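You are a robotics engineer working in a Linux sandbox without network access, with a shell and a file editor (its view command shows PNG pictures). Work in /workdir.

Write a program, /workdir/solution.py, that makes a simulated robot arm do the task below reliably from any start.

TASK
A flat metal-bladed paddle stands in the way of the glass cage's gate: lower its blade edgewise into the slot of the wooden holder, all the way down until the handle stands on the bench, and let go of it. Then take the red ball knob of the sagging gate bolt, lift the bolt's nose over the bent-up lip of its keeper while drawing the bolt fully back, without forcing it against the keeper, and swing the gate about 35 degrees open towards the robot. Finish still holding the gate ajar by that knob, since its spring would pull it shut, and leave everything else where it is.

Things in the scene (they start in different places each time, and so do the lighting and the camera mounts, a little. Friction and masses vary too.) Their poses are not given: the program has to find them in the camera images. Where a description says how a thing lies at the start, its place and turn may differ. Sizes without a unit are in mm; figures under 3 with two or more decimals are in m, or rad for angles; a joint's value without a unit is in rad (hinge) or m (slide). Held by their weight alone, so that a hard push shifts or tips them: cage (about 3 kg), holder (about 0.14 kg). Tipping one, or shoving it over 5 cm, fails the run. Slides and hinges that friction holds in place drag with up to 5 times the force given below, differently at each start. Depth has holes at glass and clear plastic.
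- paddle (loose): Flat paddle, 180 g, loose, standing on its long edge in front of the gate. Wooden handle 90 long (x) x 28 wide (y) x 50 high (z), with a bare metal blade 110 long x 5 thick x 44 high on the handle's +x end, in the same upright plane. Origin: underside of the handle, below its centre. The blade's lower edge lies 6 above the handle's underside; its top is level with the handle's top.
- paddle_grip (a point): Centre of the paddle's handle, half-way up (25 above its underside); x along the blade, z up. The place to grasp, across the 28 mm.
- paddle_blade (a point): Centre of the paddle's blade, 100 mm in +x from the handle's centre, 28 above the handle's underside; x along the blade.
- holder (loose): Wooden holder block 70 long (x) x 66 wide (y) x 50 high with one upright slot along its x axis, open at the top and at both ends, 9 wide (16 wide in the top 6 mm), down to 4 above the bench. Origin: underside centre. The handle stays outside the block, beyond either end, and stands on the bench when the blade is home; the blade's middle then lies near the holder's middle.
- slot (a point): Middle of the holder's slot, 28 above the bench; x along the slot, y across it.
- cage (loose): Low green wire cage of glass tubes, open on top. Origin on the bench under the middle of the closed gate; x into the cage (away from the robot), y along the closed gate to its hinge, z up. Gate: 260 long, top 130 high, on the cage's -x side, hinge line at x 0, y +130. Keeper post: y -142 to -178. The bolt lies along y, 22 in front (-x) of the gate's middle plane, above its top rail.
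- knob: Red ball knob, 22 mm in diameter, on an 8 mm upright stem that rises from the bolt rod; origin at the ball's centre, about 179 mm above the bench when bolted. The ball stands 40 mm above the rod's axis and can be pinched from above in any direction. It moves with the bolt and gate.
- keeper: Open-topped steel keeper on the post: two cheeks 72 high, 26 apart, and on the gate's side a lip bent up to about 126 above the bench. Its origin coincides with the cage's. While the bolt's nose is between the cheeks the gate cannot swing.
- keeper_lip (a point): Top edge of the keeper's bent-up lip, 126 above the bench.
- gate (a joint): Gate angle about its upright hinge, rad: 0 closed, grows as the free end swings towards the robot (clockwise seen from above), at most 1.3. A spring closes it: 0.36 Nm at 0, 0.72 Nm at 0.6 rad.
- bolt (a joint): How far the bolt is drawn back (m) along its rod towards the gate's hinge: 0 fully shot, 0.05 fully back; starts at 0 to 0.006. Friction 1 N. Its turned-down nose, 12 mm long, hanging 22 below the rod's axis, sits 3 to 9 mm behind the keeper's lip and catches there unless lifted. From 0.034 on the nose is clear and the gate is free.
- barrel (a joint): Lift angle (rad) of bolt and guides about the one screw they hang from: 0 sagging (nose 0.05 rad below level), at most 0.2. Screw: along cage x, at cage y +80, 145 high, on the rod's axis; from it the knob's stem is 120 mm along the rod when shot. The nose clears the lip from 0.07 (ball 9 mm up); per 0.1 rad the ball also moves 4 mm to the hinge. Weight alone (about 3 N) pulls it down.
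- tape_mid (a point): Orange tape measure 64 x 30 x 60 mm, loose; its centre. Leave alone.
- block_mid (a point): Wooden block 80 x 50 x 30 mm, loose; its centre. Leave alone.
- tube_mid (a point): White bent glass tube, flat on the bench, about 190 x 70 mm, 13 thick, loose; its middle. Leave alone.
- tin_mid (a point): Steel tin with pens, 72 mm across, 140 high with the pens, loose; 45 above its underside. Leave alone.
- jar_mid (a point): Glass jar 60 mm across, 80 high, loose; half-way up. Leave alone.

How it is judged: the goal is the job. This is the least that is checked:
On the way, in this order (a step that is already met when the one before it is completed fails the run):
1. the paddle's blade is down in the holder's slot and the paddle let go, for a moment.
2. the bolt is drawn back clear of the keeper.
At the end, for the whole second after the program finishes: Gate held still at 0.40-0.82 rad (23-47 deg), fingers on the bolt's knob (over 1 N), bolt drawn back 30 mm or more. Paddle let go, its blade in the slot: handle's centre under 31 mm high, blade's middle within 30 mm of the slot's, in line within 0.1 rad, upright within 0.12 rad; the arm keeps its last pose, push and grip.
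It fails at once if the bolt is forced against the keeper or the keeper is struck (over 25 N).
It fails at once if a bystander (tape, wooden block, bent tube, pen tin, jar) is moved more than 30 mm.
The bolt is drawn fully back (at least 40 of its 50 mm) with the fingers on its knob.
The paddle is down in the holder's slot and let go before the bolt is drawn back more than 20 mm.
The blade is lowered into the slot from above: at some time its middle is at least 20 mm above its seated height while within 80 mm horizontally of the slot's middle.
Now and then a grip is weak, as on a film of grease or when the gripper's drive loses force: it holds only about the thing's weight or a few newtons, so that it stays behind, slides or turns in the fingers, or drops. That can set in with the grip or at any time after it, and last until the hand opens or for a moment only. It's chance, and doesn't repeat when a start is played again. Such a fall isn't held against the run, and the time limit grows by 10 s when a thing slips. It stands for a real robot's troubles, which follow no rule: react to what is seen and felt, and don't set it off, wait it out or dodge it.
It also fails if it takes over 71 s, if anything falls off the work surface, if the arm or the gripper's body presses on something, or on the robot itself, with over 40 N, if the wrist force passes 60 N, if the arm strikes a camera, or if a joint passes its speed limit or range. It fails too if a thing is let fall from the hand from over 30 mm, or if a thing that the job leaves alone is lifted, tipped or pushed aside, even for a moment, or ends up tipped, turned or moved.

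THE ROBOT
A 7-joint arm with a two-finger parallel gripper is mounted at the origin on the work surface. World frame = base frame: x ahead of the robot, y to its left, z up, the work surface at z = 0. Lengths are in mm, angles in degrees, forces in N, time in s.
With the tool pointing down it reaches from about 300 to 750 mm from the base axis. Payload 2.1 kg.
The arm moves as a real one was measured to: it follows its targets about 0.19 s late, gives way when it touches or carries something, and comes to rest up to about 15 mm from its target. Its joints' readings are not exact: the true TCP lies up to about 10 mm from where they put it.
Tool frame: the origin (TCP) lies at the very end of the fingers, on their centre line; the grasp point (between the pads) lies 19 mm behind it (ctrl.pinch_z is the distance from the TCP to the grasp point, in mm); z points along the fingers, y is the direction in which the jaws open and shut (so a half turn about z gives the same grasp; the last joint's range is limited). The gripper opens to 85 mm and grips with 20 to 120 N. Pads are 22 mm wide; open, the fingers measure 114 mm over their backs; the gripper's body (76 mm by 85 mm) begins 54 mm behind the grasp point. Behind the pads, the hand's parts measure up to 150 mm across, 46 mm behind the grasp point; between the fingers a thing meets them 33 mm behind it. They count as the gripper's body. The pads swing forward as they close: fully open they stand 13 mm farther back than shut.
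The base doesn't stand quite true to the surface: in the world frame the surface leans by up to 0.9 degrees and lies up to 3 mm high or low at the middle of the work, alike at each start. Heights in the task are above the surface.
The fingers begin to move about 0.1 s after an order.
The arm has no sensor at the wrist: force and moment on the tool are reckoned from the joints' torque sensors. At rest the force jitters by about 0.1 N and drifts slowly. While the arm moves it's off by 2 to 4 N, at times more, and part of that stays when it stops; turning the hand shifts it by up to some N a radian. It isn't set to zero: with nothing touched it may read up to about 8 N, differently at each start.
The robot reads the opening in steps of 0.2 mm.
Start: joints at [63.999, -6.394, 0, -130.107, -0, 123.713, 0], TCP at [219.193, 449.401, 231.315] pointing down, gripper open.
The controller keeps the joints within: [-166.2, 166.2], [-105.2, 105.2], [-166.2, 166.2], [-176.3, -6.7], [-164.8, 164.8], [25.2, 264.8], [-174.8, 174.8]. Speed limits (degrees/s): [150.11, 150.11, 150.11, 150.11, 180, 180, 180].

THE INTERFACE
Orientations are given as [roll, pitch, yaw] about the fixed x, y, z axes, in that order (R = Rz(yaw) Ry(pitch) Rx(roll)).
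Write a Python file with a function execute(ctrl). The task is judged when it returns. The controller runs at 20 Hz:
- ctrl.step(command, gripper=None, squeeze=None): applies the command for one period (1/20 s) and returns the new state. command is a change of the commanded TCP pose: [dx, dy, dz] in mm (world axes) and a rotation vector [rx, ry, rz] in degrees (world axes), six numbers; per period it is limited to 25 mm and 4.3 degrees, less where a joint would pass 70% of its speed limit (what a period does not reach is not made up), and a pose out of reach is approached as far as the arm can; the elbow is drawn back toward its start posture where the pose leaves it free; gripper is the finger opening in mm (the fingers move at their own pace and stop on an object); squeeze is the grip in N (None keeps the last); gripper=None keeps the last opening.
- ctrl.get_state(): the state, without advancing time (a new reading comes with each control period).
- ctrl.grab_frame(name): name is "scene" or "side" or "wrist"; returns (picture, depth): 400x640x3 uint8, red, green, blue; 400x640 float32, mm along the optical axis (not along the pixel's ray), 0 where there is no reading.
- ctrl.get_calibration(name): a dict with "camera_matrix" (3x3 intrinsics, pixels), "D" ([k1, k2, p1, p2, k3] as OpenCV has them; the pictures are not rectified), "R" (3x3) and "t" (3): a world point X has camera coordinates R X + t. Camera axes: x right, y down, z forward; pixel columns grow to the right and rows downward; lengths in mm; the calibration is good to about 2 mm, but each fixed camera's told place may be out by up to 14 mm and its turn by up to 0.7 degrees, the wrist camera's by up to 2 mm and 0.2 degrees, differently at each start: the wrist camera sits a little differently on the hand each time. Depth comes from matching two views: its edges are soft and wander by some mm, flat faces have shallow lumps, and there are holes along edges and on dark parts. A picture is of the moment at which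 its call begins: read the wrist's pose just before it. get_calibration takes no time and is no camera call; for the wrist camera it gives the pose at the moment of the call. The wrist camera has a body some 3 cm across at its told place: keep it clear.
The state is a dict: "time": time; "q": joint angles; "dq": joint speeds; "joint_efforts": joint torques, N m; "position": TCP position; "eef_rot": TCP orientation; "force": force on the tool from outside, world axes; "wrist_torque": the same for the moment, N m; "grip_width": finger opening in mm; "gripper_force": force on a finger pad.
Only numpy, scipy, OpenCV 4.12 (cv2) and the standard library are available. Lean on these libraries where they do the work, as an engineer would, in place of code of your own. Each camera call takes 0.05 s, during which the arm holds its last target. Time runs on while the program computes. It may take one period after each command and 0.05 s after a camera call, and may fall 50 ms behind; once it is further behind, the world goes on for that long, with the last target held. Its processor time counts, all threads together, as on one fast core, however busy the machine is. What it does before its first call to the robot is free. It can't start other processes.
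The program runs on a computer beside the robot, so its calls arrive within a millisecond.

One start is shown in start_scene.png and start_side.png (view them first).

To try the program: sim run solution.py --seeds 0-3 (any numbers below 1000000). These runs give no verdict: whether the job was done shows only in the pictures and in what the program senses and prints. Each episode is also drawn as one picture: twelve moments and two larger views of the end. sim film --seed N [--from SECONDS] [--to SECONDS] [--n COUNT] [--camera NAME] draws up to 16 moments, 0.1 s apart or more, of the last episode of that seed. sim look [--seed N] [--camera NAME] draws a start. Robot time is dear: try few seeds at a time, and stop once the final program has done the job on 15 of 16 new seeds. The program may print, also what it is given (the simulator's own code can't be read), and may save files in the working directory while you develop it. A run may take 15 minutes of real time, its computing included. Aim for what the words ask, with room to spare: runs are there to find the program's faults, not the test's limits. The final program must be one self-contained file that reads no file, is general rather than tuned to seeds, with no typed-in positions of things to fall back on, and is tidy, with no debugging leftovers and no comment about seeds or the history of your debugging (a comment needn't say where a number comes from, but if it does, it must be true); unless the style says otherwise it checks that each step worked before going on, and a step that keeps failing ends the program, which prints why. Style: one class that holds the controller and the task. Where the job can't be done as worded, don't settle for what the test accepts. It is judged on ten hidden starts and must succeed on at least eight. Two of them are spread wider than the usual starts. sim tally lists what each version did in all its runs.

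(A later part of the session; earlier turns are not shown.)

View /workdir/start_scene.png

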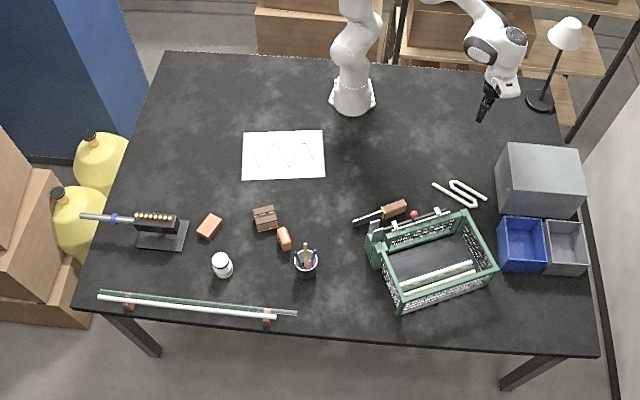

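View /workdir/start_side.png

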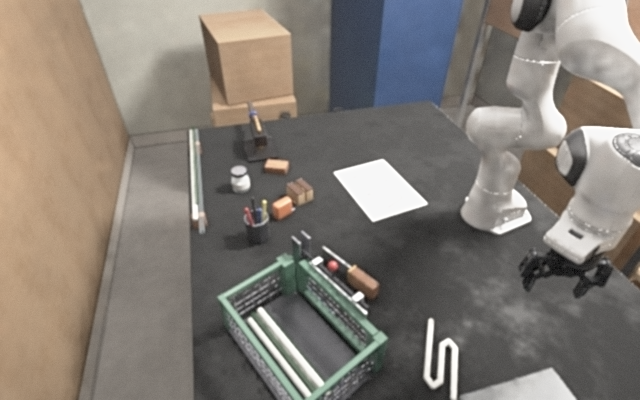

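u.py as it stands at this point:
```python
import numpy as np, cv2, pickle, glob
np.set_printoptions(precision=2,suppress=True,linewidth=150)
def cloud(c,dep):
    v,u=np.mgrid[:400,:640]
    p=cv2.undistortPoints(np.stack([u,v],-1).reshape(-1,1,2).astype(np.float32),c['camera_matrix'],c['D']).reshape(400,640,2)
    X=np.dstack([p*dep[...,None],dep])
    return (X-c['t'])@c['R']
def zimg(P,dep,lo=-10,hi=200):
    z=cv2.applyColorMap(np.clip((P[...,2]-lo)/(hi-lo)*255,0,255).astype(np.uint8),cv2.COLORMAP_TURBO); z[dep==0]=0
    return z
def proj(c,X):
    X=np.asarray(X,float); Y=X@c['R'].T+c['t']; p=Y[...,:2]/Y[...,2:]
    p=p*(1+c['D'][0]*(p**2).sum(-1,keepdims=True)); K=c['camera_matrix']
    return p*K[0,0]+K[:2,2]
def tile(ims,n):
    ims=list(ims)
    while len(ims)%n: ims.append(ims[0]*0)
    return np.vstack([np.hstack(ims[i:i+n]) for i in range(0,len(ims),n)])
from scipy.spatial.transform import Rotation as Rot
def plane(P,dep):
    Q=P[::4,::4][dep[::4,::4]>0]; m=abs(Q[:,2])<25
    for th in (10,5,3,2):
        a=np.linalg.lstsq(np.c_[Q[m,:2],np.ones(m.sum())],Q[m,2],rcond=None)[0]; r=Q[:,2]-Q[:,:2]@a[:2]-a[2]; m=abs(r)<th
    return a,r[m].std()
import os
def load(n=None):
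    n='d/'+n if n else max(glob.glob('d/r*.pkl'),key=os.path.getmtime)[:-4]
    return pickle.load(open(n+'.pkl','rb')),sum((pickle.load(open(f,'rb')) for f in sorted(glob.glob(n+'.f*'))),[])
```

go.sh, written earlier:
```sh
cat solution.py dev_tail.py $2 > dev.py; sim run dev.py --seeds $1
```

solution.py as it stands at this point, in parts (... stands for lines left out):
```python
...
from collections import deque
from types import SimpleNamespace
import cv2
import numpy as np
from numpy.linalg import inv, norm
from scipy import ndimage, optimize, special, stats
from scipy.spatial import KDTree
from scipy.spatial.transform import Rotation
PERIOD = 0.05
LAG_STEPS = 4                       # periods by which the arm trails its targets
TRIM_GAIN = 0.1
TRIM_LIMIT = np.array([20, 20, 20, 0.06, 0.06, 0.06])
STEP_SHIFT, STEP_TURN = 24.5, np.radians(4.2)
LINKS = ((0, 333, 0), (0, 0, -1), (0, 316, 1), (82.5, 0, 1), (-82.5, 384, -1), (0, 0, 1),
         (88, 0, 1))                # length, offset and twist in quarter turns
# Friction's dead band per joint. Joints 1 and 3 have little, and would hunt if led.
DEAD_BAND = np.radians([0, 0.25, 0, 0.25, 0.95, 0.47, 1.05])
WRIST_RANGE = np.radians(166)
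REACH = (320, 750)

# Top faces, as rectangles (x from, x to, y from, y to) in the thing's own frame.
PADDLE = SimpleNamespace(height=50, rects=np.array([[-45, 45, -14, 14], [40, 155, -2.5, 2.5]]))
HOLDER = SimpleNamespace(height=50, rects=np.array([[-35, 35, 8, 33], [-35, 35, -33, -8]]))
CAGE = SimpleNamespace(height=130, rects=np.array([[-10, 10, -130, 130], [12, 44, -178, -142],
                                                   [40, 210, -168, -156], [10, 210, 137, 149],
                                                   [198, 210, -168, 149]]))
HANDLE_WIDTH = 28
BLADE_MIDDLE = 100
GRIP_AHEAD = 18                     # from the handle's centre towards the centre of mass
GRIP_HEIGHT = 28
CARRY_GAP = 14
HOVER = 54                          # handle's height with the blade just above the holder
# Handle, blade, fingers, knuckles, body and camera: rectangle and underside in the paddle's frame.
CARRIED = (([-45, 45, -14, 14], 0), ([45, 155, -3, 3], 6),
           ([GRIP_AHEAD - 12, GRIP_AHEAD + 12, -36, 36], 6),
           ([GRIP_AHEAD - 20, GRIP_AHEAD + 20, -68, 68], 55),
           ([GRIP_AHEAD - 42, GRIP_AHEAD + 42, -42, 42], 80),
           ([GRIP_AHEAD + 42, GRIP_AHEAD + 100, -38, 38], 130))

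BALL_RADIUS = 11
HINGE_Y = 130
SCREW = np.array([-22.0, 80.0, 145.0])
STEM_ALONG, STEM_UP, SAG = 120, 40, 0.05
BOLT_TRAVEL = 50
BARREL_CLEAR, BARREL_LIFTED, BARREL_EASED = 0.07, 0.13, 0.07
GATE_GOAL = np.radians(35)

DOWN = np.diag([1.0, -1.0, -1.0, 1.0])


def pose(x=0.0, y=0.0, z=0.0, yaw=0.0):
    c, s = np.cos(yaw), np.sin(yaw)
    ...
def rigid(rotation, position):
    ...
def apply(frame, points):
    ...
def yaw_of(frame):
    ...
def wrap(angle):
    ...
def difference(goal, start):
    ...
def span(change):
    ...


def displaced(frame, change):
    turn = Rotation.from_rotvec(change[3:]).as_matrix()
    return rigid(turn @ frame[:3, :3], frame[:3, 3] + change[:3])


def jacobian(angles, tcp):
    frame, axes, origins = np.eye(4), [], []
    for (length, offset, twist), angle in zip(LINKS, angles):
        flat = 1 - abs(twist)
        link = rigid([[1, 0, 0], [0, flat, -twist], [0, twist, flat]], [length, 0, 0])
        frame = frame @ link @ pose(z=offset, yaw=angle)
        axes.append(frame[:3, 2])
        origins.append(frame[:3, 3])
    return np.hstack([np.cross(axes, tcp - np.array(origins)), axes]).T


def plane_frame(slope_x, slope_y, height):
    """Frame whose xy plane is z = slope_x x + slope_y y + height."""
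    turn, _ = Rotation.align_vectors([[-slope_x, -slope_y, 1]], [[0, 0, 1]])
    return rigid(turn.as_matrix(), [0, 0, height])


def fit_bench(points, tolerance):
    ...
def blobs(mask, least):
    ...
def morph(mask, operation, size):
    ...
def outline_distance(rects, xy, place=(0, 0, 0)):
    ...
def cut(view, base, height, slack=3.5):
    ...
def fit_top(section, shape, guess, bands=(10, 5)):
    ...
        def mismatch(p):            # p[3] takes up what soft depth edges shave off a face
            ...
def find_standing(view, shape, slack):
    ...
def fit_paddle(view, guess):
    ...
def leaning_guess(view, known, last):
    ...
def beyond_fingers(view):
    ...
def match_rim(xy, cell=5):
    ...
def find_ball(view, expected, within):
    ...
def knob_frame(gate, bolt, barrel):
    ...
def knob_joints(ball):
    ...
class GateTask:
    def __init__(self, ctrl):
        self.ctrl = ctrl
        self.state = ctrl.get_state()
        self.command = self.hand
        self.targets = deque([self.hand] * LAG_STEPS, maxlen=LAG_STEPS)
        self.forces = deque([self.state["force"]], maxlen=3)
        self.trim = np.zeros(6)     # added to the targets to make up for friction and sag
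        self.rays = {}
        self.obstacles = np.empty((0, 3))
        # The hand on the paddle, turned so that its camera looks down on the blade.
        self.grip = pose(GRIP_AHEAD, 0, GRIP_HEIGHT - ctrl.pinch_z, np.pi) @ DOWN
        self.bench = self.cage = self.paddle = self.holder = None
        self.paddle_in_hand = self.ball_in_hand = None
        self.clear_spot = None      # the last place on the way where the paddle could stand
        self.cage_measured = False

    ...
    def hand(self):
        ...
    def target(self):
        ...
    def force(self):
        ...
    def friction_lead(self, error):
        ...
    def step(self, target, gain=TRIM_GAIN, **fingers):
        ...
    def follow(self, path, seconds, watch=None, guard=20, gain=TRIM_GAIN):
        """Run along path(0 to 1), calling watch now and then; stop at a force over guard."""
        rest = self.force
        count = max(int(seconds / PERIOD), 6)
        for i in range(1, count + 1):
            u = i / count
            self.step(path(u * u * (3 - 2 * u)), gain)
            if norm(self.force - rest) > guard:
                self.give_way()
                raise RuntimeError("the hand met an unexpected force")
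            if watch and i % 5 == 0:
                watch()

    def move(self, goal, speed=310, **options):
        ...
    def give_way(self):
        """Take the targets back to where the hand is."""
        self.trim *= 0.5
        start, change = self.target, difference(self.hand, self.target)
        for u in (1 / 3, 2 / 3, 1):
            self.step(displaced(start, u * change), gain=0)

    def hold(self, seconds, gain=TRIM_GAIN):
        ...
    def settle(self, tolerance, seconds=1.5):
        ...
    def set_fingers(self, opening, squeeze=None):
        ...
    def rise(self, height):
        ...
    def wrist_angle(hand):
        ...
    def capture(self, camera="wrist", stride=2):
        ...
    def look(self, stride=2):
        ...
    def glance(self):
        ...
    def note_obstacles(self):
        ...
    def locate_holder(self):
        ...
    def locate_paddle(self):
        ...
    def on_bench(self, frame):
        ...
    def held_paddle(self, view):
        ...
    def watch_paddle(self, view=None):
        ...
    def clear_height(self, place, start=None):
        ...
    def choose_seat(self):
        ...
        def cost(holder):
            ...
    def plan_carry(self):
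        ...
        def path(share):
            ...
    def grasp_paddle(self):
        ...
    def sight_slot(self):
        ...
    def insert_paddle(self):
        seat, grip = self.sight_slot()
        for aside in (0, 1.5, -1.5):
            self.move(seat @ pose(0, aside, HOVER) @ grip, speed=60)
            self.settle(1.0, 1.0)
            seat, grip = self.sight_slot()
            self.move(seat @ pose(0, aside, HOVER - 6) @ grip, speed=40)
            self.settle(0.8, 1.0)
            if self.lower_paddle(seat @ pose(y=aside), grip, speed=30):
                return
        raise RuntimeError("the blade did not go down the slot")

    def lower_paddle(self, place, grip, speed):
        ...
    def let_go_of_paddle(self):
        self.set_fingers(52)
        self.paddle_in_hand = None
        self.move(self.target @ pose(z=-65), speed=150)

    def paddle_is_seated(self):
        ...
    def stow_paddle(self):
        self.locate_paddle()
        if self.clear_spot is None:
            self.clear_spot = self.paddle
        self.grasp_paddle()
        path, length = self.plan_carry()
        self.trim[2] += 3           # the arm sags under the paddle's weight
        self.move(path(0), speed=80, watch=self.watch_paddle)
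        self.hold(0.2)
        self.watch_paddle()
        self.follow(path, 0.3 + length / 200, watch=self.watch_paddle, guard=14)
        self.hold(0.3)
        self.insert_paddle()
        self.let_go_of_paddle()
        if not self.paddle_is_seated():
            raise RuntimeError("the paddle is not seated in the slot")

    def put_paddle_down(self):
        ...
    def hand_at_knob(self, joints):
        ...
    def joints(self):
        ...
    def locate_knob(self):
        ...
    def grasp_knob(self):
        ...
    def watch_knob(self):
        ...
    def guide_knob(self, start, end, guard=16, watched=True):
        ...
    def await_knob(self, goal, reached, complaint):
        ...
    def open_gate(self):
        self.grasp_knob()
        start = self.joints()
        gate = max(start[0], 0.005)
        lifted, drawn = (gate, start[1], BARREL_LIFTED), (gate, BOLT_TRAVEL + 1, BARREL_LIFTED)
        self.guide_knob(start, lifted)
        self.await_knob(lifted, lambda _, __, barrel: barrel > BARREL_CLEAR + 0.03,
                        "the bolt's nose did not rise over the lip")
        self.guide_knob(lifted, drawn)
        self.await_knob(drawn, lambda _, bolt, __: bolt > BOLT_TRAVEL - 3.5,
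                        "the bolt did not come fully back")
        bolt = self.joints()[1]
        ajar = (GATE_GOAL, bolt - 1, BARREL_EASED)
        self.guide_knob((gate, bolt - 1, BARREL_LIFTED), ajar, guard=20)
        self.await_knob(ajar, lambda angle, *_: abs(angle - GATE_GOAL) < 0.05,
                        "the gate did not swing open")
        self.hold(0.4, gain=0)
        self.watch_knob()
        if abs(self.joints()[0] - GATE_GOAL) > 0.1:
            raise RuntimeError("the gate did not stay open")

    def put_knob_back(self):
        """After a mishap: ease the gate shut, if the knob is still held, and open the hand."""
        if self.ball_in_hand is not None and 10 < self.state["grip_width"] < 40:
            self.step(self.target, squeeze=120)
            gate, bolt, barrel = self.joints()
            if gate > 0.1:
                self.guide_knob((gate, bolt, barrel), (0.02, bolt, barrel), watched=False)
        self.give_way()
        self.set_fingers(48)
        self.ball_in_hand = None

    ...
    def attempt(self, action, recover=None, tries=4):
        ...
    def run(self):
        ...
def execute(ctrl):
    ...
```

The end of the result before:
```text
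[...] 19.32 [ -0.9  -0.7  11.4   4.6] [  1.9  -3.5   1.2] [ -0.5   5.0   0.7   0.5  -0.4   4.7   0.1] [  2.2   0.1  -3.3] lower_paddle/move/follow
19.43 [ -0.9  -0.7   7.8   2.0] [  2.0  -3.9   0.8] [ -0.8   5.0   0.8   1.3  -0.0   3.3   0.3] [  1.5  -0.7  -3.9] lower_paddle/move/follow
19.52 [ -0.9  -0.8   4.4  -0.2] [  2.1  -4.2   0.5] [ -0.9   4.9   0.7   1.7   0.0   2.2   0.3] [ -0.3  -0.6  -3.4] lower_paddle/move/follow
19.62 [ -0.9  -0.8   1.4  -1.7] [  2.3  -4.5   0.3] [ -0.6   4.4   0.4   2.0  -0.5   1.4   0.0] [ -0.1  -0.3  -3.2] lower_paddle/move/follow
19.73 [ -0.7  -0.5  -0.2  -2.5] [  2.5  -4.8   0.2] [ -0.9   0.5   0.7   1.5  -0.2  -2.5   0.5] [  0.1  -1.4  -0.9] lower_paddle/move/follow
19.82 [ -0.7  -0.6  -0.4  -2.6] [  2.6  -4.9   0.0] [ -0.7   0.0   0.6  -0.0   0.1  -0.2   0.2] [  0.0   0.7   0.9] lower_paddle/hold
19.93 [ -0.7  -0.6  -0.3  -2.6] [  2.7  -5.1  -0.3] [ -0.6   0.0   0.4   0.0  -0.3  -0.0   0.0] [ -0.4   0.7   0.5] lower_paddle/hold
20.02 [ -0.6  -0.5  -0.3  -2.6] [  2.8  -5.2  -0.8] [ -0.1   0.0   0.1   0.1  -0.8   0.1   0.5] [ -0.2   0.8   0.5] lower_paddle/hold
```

```bash
cd /workdir; cat > idn2.py <<'E'
exec(open('st.py').read().split('ims=[]')[0])
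from types import SimpleNamespace as NS
np.set_printoptions(formatter={'float':'{:6.3f}'.format})
D=[]
for f in sorted(glob.glob('d/r*.pkl'),key=os.path.getmtime)[-4:]:
    log=pickle.load(open(f,'rb')); R=[]
    for i in range(1,len(log)):
        s,T,trim,tag=log[i][:4]; p=log[i-1][0]
        if 'guide' in tag: break
        c=S.displaced(T,trim+S.GateTask.friction_lead(NS(state=p),S.difference(T,HH(p))))
        J=S.jacobian(np.radians(s['q']),s['position'])[:,[0,1,3,4,5,6]]
        e=np.degrees(np.linalg.solve(J,S.difference(c,HH(s))))
        R.append(np.r_[s['time'],s['gripper_force']>5,e,s['q'][[0,1,3,4,5,6]],s['dq'][[0,1,3,4,5,6]],s['joint_efforts'][[0,1,3,4,5,6]]])
    D.append(np.array(R))
pickle.dump(D,open('d/id.dat','wb'))
ims=[]
for j in (1,2,4):
  for R in D:
    I=np.full((400,450,3),255,np.uint8); e=R[:,2+j]; v=R[:,14+j]; a=np.gradient(v,R[:,0]); r=e-0.19*v-0.012*a; sc=200 if j<4 else 100
    for y in np.arange(-2,2,.25): cv2.line(I,(0,int(200-y*sc)),(450,int(200-y*sc)),(200,200,200) if y else (0,0,0))
    for k in range(len(R)): cv2.circle(I,(int(225+v[k]*20),int(200-r[k]*sc)),2,(0,0,255) if R[k,1] else (255,0,0),-1)
    ims.append(I)
cv2.imwrite('m.png',tile(ims,4))
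E
python3 idn2.py
```

View /workdir/m.png

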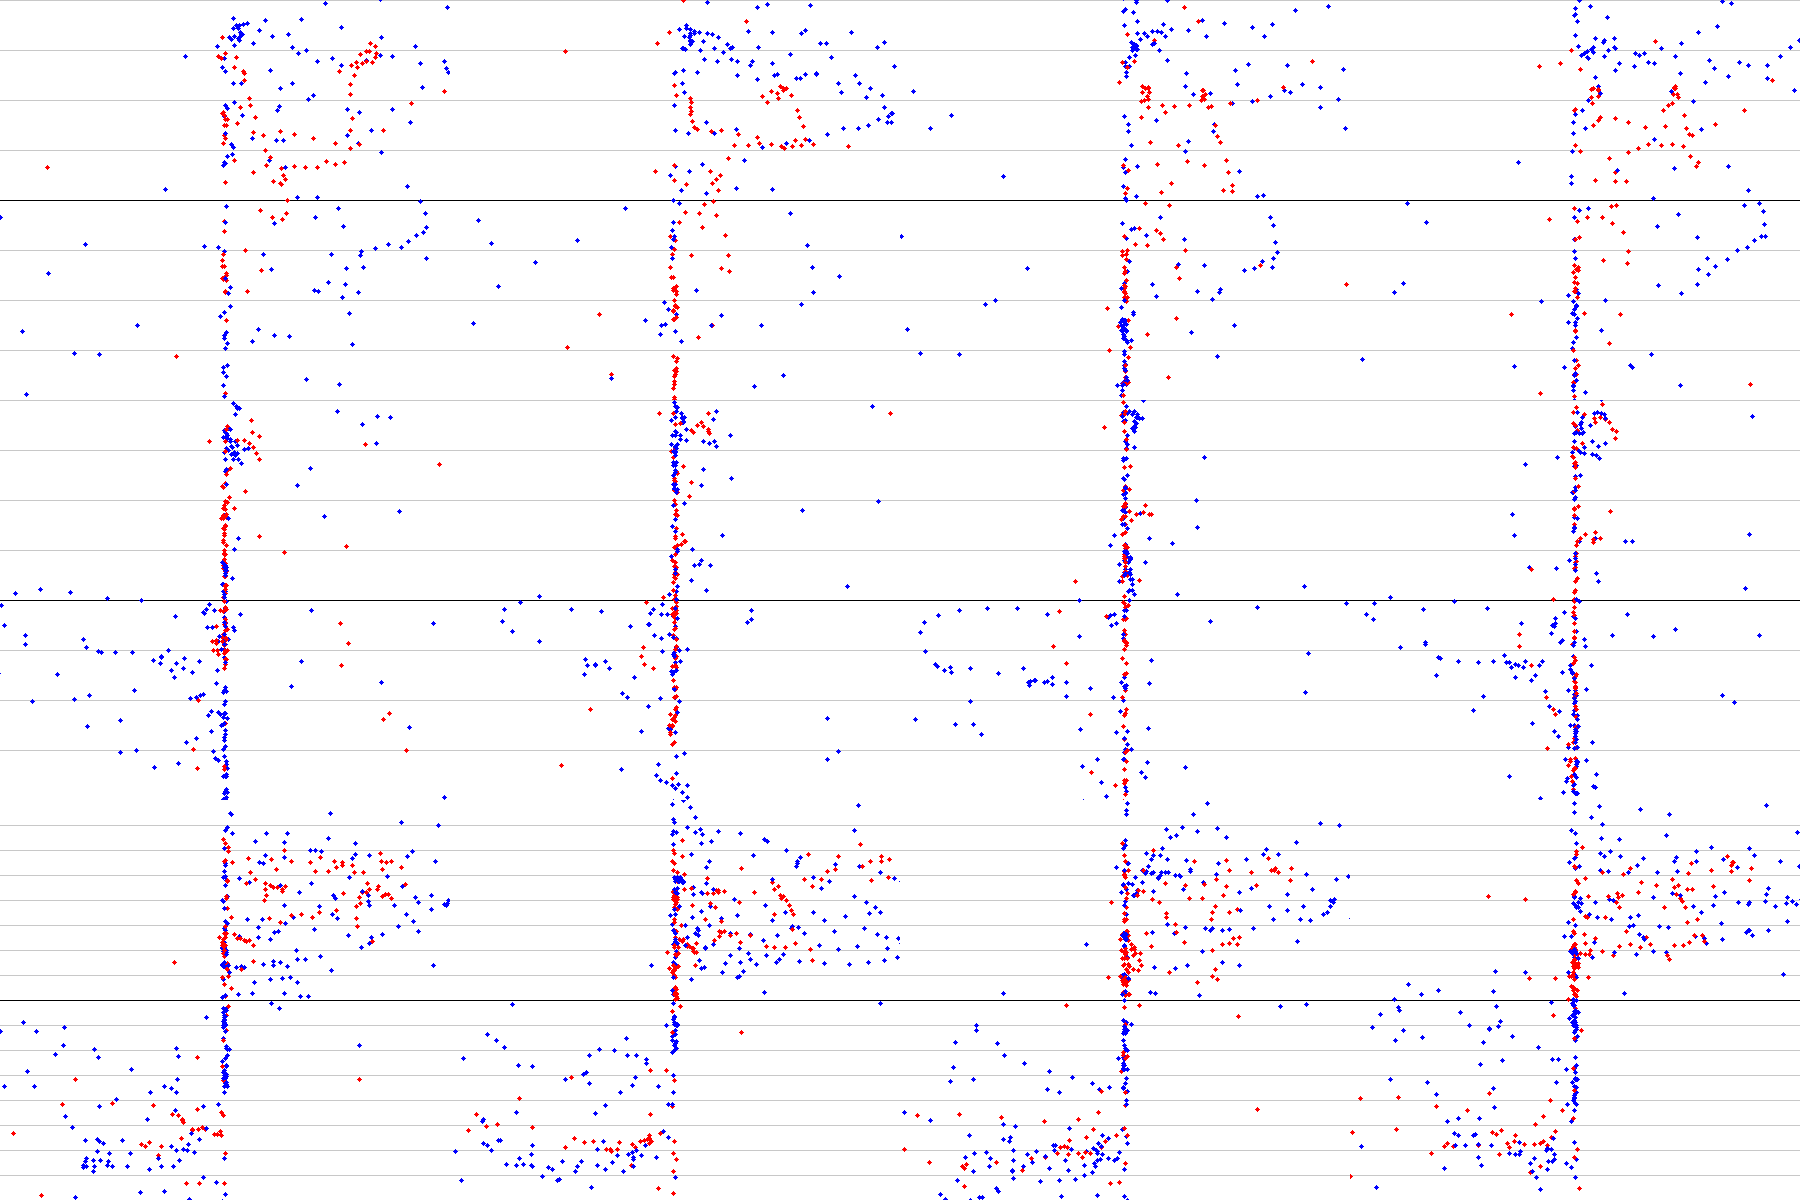

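```bash
cd /workdir; cat > idn3.py <<'E'
from u import *
from scipy.optimize import least_squares
D=pickle.load(open('d/id.dat','rb')); dt=0.01
def sim(p,t,c,q0,pay):
    tau,T,M,d,b,w=p; cf=q=q0; v=0; out=[]
    for ck,pk in zip(c,pay):
        cf+=(ck-cf)*dt/(tau+dt); f=cf-q-b-w*pk+M*v/dt
        v=(f-max(-d,min(d,f)))/(M/dt+T); q+=v*dt; out.append(q)
    return np.array(out)
if __name__=='__main__':
  for j in range(6):
    for R in D:
        t=np.arange(R[0,0],R[-1,0],dt); i=np.clip(np.searchsorted(R[:,0]-0.05,t+1e-6)-1,0,None); c=(R[:,2+j]+R[:,8+j])[i].tolist(); pay=R[i,1].tolist()
        w=1/(1+abs(R[:,14+j])/8)
        r=least_squares(lambda p:w*(np.interp(R[:,0],t+dt,sim(p,t,c,R[0,8+j],pay))-R[:,8+j]),[.09,.1,.003,.5,0,0],bounds=([0,.01,0,0,-2,-2],[.3,.4,.1,3,2,2]),x_scale=[.1,.1,.01,1,1,1],loss='soft_l1',f_scale=.05,diff_step=1e-3)
        print([1,2,4,5,6,7][j],np.round(r.x,3).tolist(),round(np.median(abs(r.fun)),3))
E
python3 idn3.py
```

```text
1 [0.0, 0.294, 0.038, 0.0, -0.221, 0.742] 0.322
1 [0.0, 0.322, 0.059, 0.0, -0.156, 0.404] 0.181
1 [0.0, 0.281, 0.047, 0.0, -0.127, 0.278] 0.163
1 [0.0, 0.321, 0.063, 0.0, -0.152, 0.384] 0.177
2 [0.187, 0.106, 0.013, 0.659, -0.64, 0.057] 0.193
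2 [0.06, 0.228, 0.015, 0.806, -0.603, -0.133] 0.215
2 [0.035, 0.273, 0.012, 0.699, -0.532, -0.203] 0.225
2 [0.221, 0.071, 0.007, 0.805, -0.676, -0.081] 0.232
4 [0.016, 0.271, 0.0, 0.467, 0.062, 0.166] 0.209
4 [0.042, 0.241, 0.0, 0.643, 0.19, 0.017] 0.197
4 [0.023, 0.278, 0.007, 0.665, 0.316, -0.058] 0.276
4 [0.02, 0.274, 0.008, 0.657, 0.074, 0.114] 0.225
5 [0.023, 0.042, 0.005, 1.305, -0.527, 0.775] 0.241
5 [0.007, 0.01, 0.002, 1.63, -0.318, 0.699] 0.227
5 [0.099, 0.018, 0.003, 1.208, -0.444, 0.844] 0.201
5 [0.006, 0.117, 0.002, 1.554, 0.015, 0.548] 0.179
6 [0.029, 0.19, 0.019, 1.183, -0.302, 0.156] 0.091
6 [0.053, 0.153, 0.019, 1.239, -0.282, 0.005] 0.119
6 [0.134, 0.087, 0.013, 1.207, -0.231, -0.132] 0.124
6 [0.07, 0.142, 0.017, 1.196, -0.157, -0.114] 0.114
7 [0.132, 0.087, 0.01, 1.176, 0.582, -1.051] 0.178
7 [0.012, 0.166, 0.019, 1.673, 0.381, -0.805] 0.155
7 [0.042, 0.127, 0.011, 1.349, 0.212, -0.587] 0.148
7 [0.018, 0.191, 0.017, 1.445, 0.081, -0.451] 0.165
```

```bash
cd /workdir; sed -n '/def friction_lead/,/def follow/p' solution.py; cat > t4.py <<'E'
from u import *
D=pickle.load(open('d/id.dat','rb'));R=D[2]
ims=[]
for j in (1,2,4):
    I=np.full((450,1800,3),255,np.uint8)
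    for y in np.arange(-2,2.1,.5): cv2.line(I,(0,int(225-y*100)),(1800,int(225-y*100)),(200,200,200) if y else (0,0,0))
    for t in range(7,31): cv2.putText(I,str(t),((t-7)*75,12),0,.4,(0,0,0))
    x=(R[:,0]-7)*75
    for y,c in ((R[:,2+j],(255,0,0)),(R[:,14+j]*.2,(0,0,255))): cv2.polylines(I,[np.c_[x,225-np.clip(y,-3,3)*100].astype(np.int32)],False,c)
    ims.append(I)
cv2.imwrite('m.png',np.vstack(ims))
E
python3 t4.py
```

View /workdir/m.png

```text
    def friction_lead(self, error):
        """How far to aim past a target so that each joint gets through its dead band."""
        used = [0, 1, 3, 4, 5, 6]   # the controller keeps the elbow's swivel to itself
        columns = jacobian(np.radians(self.state["q"]), self.state["position"])[:, used]
        wanted = np.linalg.lstsq(columns, error, rcond=None)[0]
        return columns @ np.clip(3 * wanted, -DEAD_BAND[used], DEAD_BAND[used])

    def step(self, target, gain=TRIM_GAIN, **fingers):
        """Advance one period; while the arm goes slowly, trim away its error."""
        hand = self.hand
        if span(difference(target, self.targets[0])) < 8:
            error = difference(self.targets[0], hand)
            self.trim += gain * error / max(span(error) / 4, 1)
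            self.trim = np.clip(self.trim, -TRIM_LIMIT, TRIM_LIMIT)
        self.targets.append(target)
        command = displaced(target, self.trim + self.friction_lead(difference(target, hand)))
        change = difference(command, self.command)
        change /= max(1, norm(change[:3]) / STEP_SHIFT, norm(change[3:]) / STEP_TURN)
        self.command = displaced(self.command, change)
        self.state = self.ctrl.step(np.r_[change[:3], np.degrees(change[3:])], **fingers)
        self.forces.append(self.state["force"])

    def follow(self, path, seconds, watch=None, guard=20, gain=TRIM_GAIN):
```

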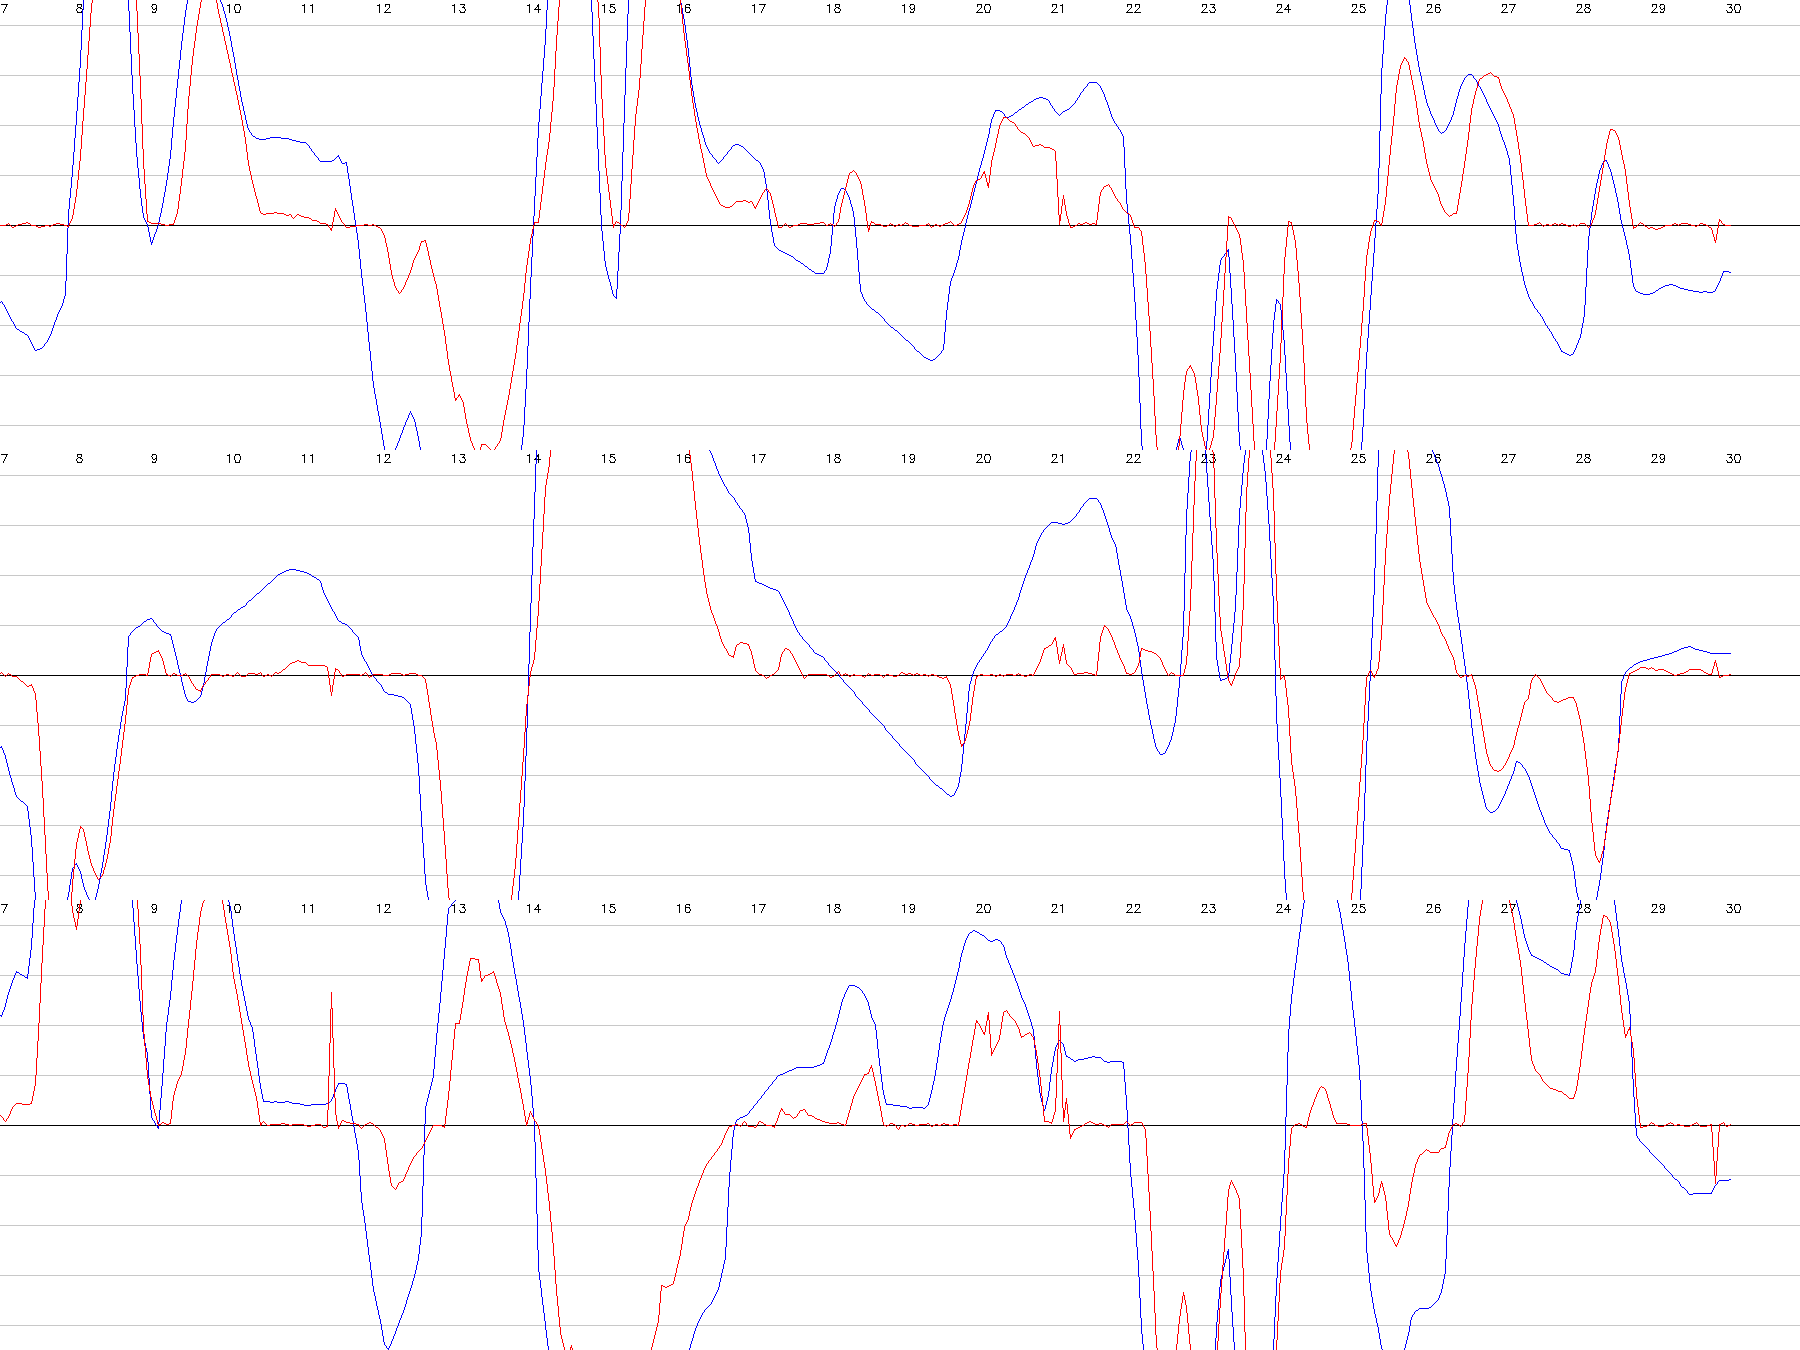

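```bash
cd /workdir; cat > idn4.py <<'E'
exec(open('st.py').read().split('ims=[]')[0])
from types import SimpleNamespace as NS
Kq=np.array([40,30,50,25,35,25,10.]);Kx=np.array([400e-6]*3+[15]*3)
ims=[[] for _ in range(7)]
for f in sorted(glob.glob('d/r*.pkl'),key=os.path.getmtime)[-4:]:
    log=pickle.load(open(f,'rb')); R=[]
    for i in range(1,len(log)):
        s,T,trim,tag=log[i][:4]; p=log[i-1][0]
        if 'guide' in tag: break
        c=S.displaced(T,trim+S.GateTask.friction_lead(NS(state=p),S.difference(T,HH(p))))
        J=S.jacobian(np.radians(s['q']),s['position']); Jf=S.jacobian(np.radians(s['q']),(HH(s)@S.pose(z=-173.4))[:3,3])
        e=np.linalg.pinv(J/Kq**.5)@S.difference(c,HH(s))/Kq**.5
        v=np.radians(s['dq']); vv=np.linalg.pinv(J/Kq**.5)@J@v/Kq**.5
        K=np.diag(Kq)+Jf.T@(Kx[:,None]*Jf)
        R.append(np.r_[s['time'],s['gripper_force']>5,K@(e-0.17*vv)+(J[2]*-1.77e-3 if s['gripper_force']>5 else 0),s['dq']])
    R=np.array(R); slow=abs(R[:,9:]).max(1)<8
    print([[round(np.median(R[slow&(sg*R[:,9+j]>.4),2+j]),2) for sg in (1,-1)] for j in range(7)].__repr__().replace('np.float64',''))
    for j in range(7):
        I=np.full((200,450,3),255,np.uint8)
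        for y in np.arange(-2,2,.5): cv2.line(I,(0,int(100-y*50)),(450,int(100-y*50)),(200,200,200) if y else (0,0,0))
        for r in R[slow]: cv2.circle(I,(int(225+r[9+j]*25),int(100-r[2+j]*50)),2,(0,0,255) if r[1] else (255,0,0),-1)
        ims[j].append(I)
cv2.imwrite('m.png',tile(sum(ims,[]),4))
E
python3 idn4.py 2>/dev/null
```

View /workdir/m.png

```text
[[(0.42), (-0.13)], [(0.37), (-1.91)], [(-0.08), (0.28)], [(1.18), (-0.55)], [(0.77), (-1.03)], [(0.74), (-0.52)], [(0.4), (-0.42)]]
[[(0.34), (0.07)], [(0.22), (-2.17)], [(-0.22), (0.4)], [(1.23), (-0.28)], [(0.61), (-0.64)], [(0.7), (-0.48)], [(0.37), (-0.43)]]
[[(0.32), (-0.07)], [(0.1), (-2.33)], [(-0.42), (0.33)], [(1.41), (-0.41)], [(0.47), (-0.36)], [(0.73), (-0.43)], [(0.31), (-0.41)]]
[[(0.28), (-0.05)], [(0.27), (-2.06)], [(-0.37), (0.18)], [(1.3), (-0.93)], [(0.72), (-0.53)], [(0.72), (-0.42)], [(0.35), (-0.48)]]
```

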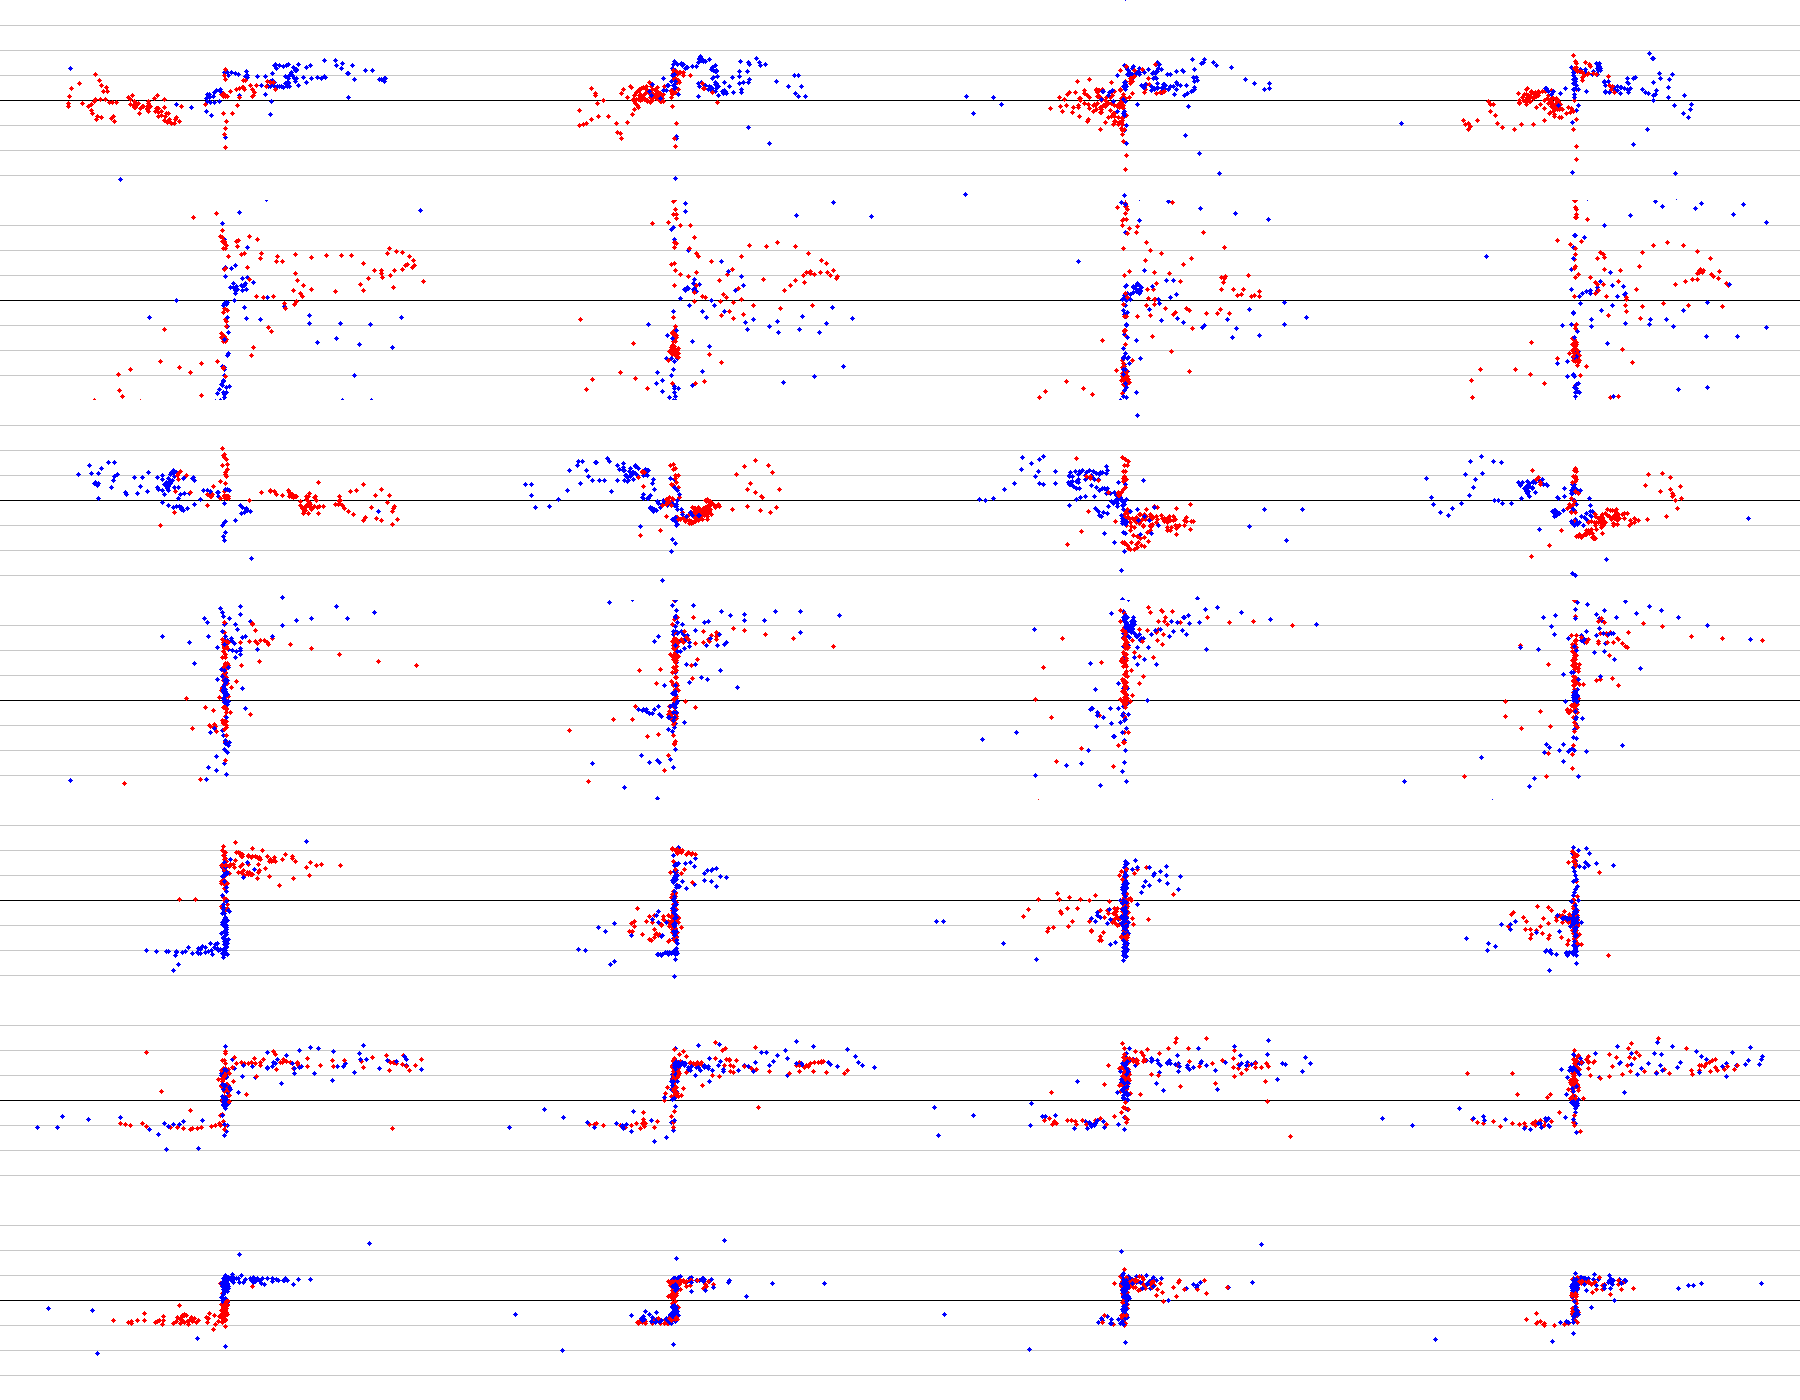

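```bash
cd /workdir; cat > ed.py <<'E'
s=open('solution.py').read()
def between(a,b,new):
    global s
    i=s.index(a); j=s.index(b,i) if b else len(s); s=s[:i]+new+s[j:]
def rep(a,b):
    global s
    assert a in s,a
    s=s.replace(a,b)
def save(): open('solution.py','w').write(s)
E
python3 - <<'E'
from ed import *
between("# Friction's dead band","WRIST_RANGE =","""# The arm as a spring with friction, per joint (N m, rad) and at the flange (N, mm and N m, rad).
JOINT_STIFFNESS = np.array([40, 30, 50, 25, 35, 25, 10])
FLANGE_STIFFNESS = np.array([0.4e-3, 0.4e-3, 0.4e-3, 15, 15, 15])
FLANGE_BEHIND = 173
FRICTION = np.array([0, 1.0, 0, 0.9, 0.65, 0.52, 0.33])     # joints 1 and 3 would hunt if led
IMBALANCE = np.array([0, -0.9, 0, 0.3, 0, 0.13, 0])
""")
rep("# The arm as a spring with friction, per joint (N m, rad) and at the flange (N, mm and N m, rad).","# The arm as springs, at the joints and at the flange, with friction; in N m, rad and mm.")
between("def jacobian(","def plane_frame",'''def jacobians(angles, *points):
    """The arm's Jacobian for each of some points that move with the hand."""
    frame, axes, origins = np.eye(4), [], []
    for (length, offset, twist), angle in zip(LINKS, angles):
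        flat = 1 - abs(twist)
        link = rigid([[1, 0, 0], [0, flat, -twist], [0, twist, flat]], [length, 0, 0])
        frame = frame @ link @ pose(z=offset, yaw=angle)
        axes.append(frame[:3, 2])
        origins.append(frame[:3, 3])
    return [np.hstack([np.cross(axes, point - np.array(origins)), axes]).T for point in points]


''')
between("    def friction_lead","    def step(",'''    def lead(self, target, hand):
        """How far to aim past a target for the joints to overcome friction and load."""
        flange = hand @ pose(z=-FLANGE_BEHIND)
        at_tcp, at_flange = jacobians(np.radians(self.state["q"]), hand[:3, 3], flange[:3, 3])
        stiffness = np.diag(JOINT_STIFFNESS) + at_flange.T * FLANGE_STIFFNESS @ at_flange
        elbow_fixed = at_tcp * [1, 1, 0, 1, 1, 1, 1]
        wanted = np.linalg.lstsq(elbow_fixed, difference(target, hand), rcond=None)[0]
        torque = np.clip(4 * np.diag(stiffness) * wanted, -FRICTION, FRICTION)
        return at_tcp @ np.linalg.solve(stiffness, torque + IMBALANCE + self.load @ at_tcp[:3] / 1000)

''')
rep("self.friction_lead(difference(target, hand))","self.lead(target, hand)")
rep("# added to the targets to make up for friction and sag\n","# added to the targets to make up for what lead() misses\n        self.load = np.zeros(3)     # the force that the hand is expected to exert\n")
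rep("        self.trim[2] += 3           # the arm sags under the paddle's weight\n","        self.load = np.array([0, 0, PADDLE_WEIGHT])\n")
rep("HANDLE_WIDTH = 28\n","PADDLE_WEIGHT = 1.8\nHANDLE_WIDTH = 28\n")
rep("""        self.set_fingers(52)
""","""        self.load = np.zeros(3)
        self.give_way()
        self.set_fingers(52)
""")
rep("""        self.give_way()
        self.set_fingers(48)""","""        self.load = np.zeros(3)
        self.give_way()
        self.set_fingers(48)""")
rep("        self.trim *= 0.5\n","")
rep("""            self.move(seat @ pose(0, aside, HOVER - 6) @ grip, speed=40)
            self.settle(0.8, 1.0)
""","""            for height in np.arange(HOVER, ENTERED, -0.6):
                self.step(seat @ pose(0, aside, height) @ grip)
""")
rep("self.lower_paddle(seat @ pose(y=aside), grip, speed=30)","self.lower_paddle(seat @ pose(y=aside), grip, speed=35)")
rep("# Handle, blade, fingers","ENTERED = 30                        # and with the blade well into the slot's narrow part\n# Handle, blade, fingers")
between("        self.guide_knob(start, lifted)","        self.await_knob(ajar",'''        self.load = np.array([0, 0, BOLT_WEIGHT])
        self.guide_knob(start, lifted)
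        self.await_knob(lifted, lambda _, __, barrel: barrel > BARREL_CLEAR + 0.03,
                        "the bolt's nose did not rise over the lip")
        self.guide_knob(lifted, drawn)
        self.hold(0.4)
        self.await_knob(drawn, lambda _, bolt, __: bolt > BOLT_TRAVEL - 3.5,
                        "the bolt did not come fully back")
        bolt = self.joints()[1]
        ajar = (GATE_GOAL, bolt, BARREL_EASED)
        self.guide_knob((gate, bolt, BARREL_LIFTED), ajar, guard=20)
''')
rep("BOLT_TRAVEL + 1, BARREL","BOLT_TRAVEL + 2, BARREL")
rep("BOLT_TRAVEL = 50\n","BOLT_TRAVEL = 50\nBOLT_WEIGHT = 3\n")
save()
E
rm d/r*; sh go.sh 6-9; python3 st.py 4
```

```text
seed 6: ran (37.44 s, 0.29 s of it while the program computed)
  peaks (forces smoothed over 0.04 s; joint_speed as a share of its limit): {'wrist_N': 9.53, 'joint_speed': 0.36}
  printed:
    Done: paddle seated, bolt 50 mm back, gate held at 36 degrees
    /workdir/d/r19002724 end 36.0333 [ 0.62 49.69  0.07]
seed 7: ran (37.89 s, 0.44 s of it while the program computed)
  peaks (forces smoothed over 0.04 s; joint_speed as a share of its limit): {'wrist_N': 8.26, 'joint_speed': 0.39}
  printed:
    Done: paddle seated, bolt 49 mm back, gate held at 35 degrees
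    /workdir/d/r19001681 end 36.3917 [ 0.62 49.26  0.07]
seed 8: ran (37.15 s, 0.35 s of it while the program computed)
  peaks (forces smoothed over 0.04 s; joint_speed as a share of its limit): {'wrist_N': 11.62, 'joint_speed': 0.43}
  printed:
    Done: paddle seated, bolt 49 mm back, gate held at 36 degrees
    /workdir/d/r19014127 end 35.7417 [ 0.62 48.81  0.07]
seed 9: ran (38.19 s, 0.29 s of it while the program computed)
  peaks (forces smoothed over 0.04 s; joint_speed as a share of its limit): {'wrist_N': 9.58, 'joint_speed': 0.46}
  printed:
    Done: paddle seated, bolt 50 mm back, gate held at 36 degrees
    /workdir/d/r19016148 end 36.7833 [ 0.62 49.54  0.07]
seed 6 drawn, picture: /workdir/pics/film_25_6.png
seed 7 drawn, picture: /workdir/pics/film_25_7.png
seed 8 drawn, picture: /workdir/pics/film_25_8.png
seed 9 drawn, picture: /workdir/pics/film_25_9.png
4 run
r19001681 entry [  nan   nan] all 1.0 Fz 2.2 carry z [ 23.8  30.5  82.5] q7 -120 0 grip in cage [-126.6   3.0] 12 bolt -1.1..49.4 barrel 0.13-0.14 gate -0.002
r19002724 entry [  0.0   0.1] all 0.5 Fz 3.8 carry z [ 24.3  29.8  81.6] q7 -148 0 grip in cage [-107.4 -17.5] -5 bolt 0.1..49.7 barrel 0.13-0.14 gate 0.003
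r19014127 entry [  nan   nan] all 0.8 Fz 1.0 carry z [ 21.5  27.3  77.1] q7 -127 0 grip in cage [-110.8 -37.1] -4 bolt -1.2..48.8 barrel 0.14-0.15 gate -0.002
r19016148 entry [  nan   nan] all 0.7 Fz 1.3 carry z [ 22.5  27.9  78.2] q7 -133 -0 grip in cage [-109.5   6.4] 15 bolt 2.3..49.6 barrel 0.14-0.14 gate -0.000
/workdir/st.py:15: RuntimeWarning: Mean of empty slice.
  out+=' entry %s all %.1f Fz %.1f'%(e[m,:2].mean(0),abs(e[:,:2]).max(),(F[k,2]-F[:4,2].mean()).max())
numpy/_core/_methods.py:136: RuntimeWarning: invalid value encountered in divide
  ret = um.true_divide(
```

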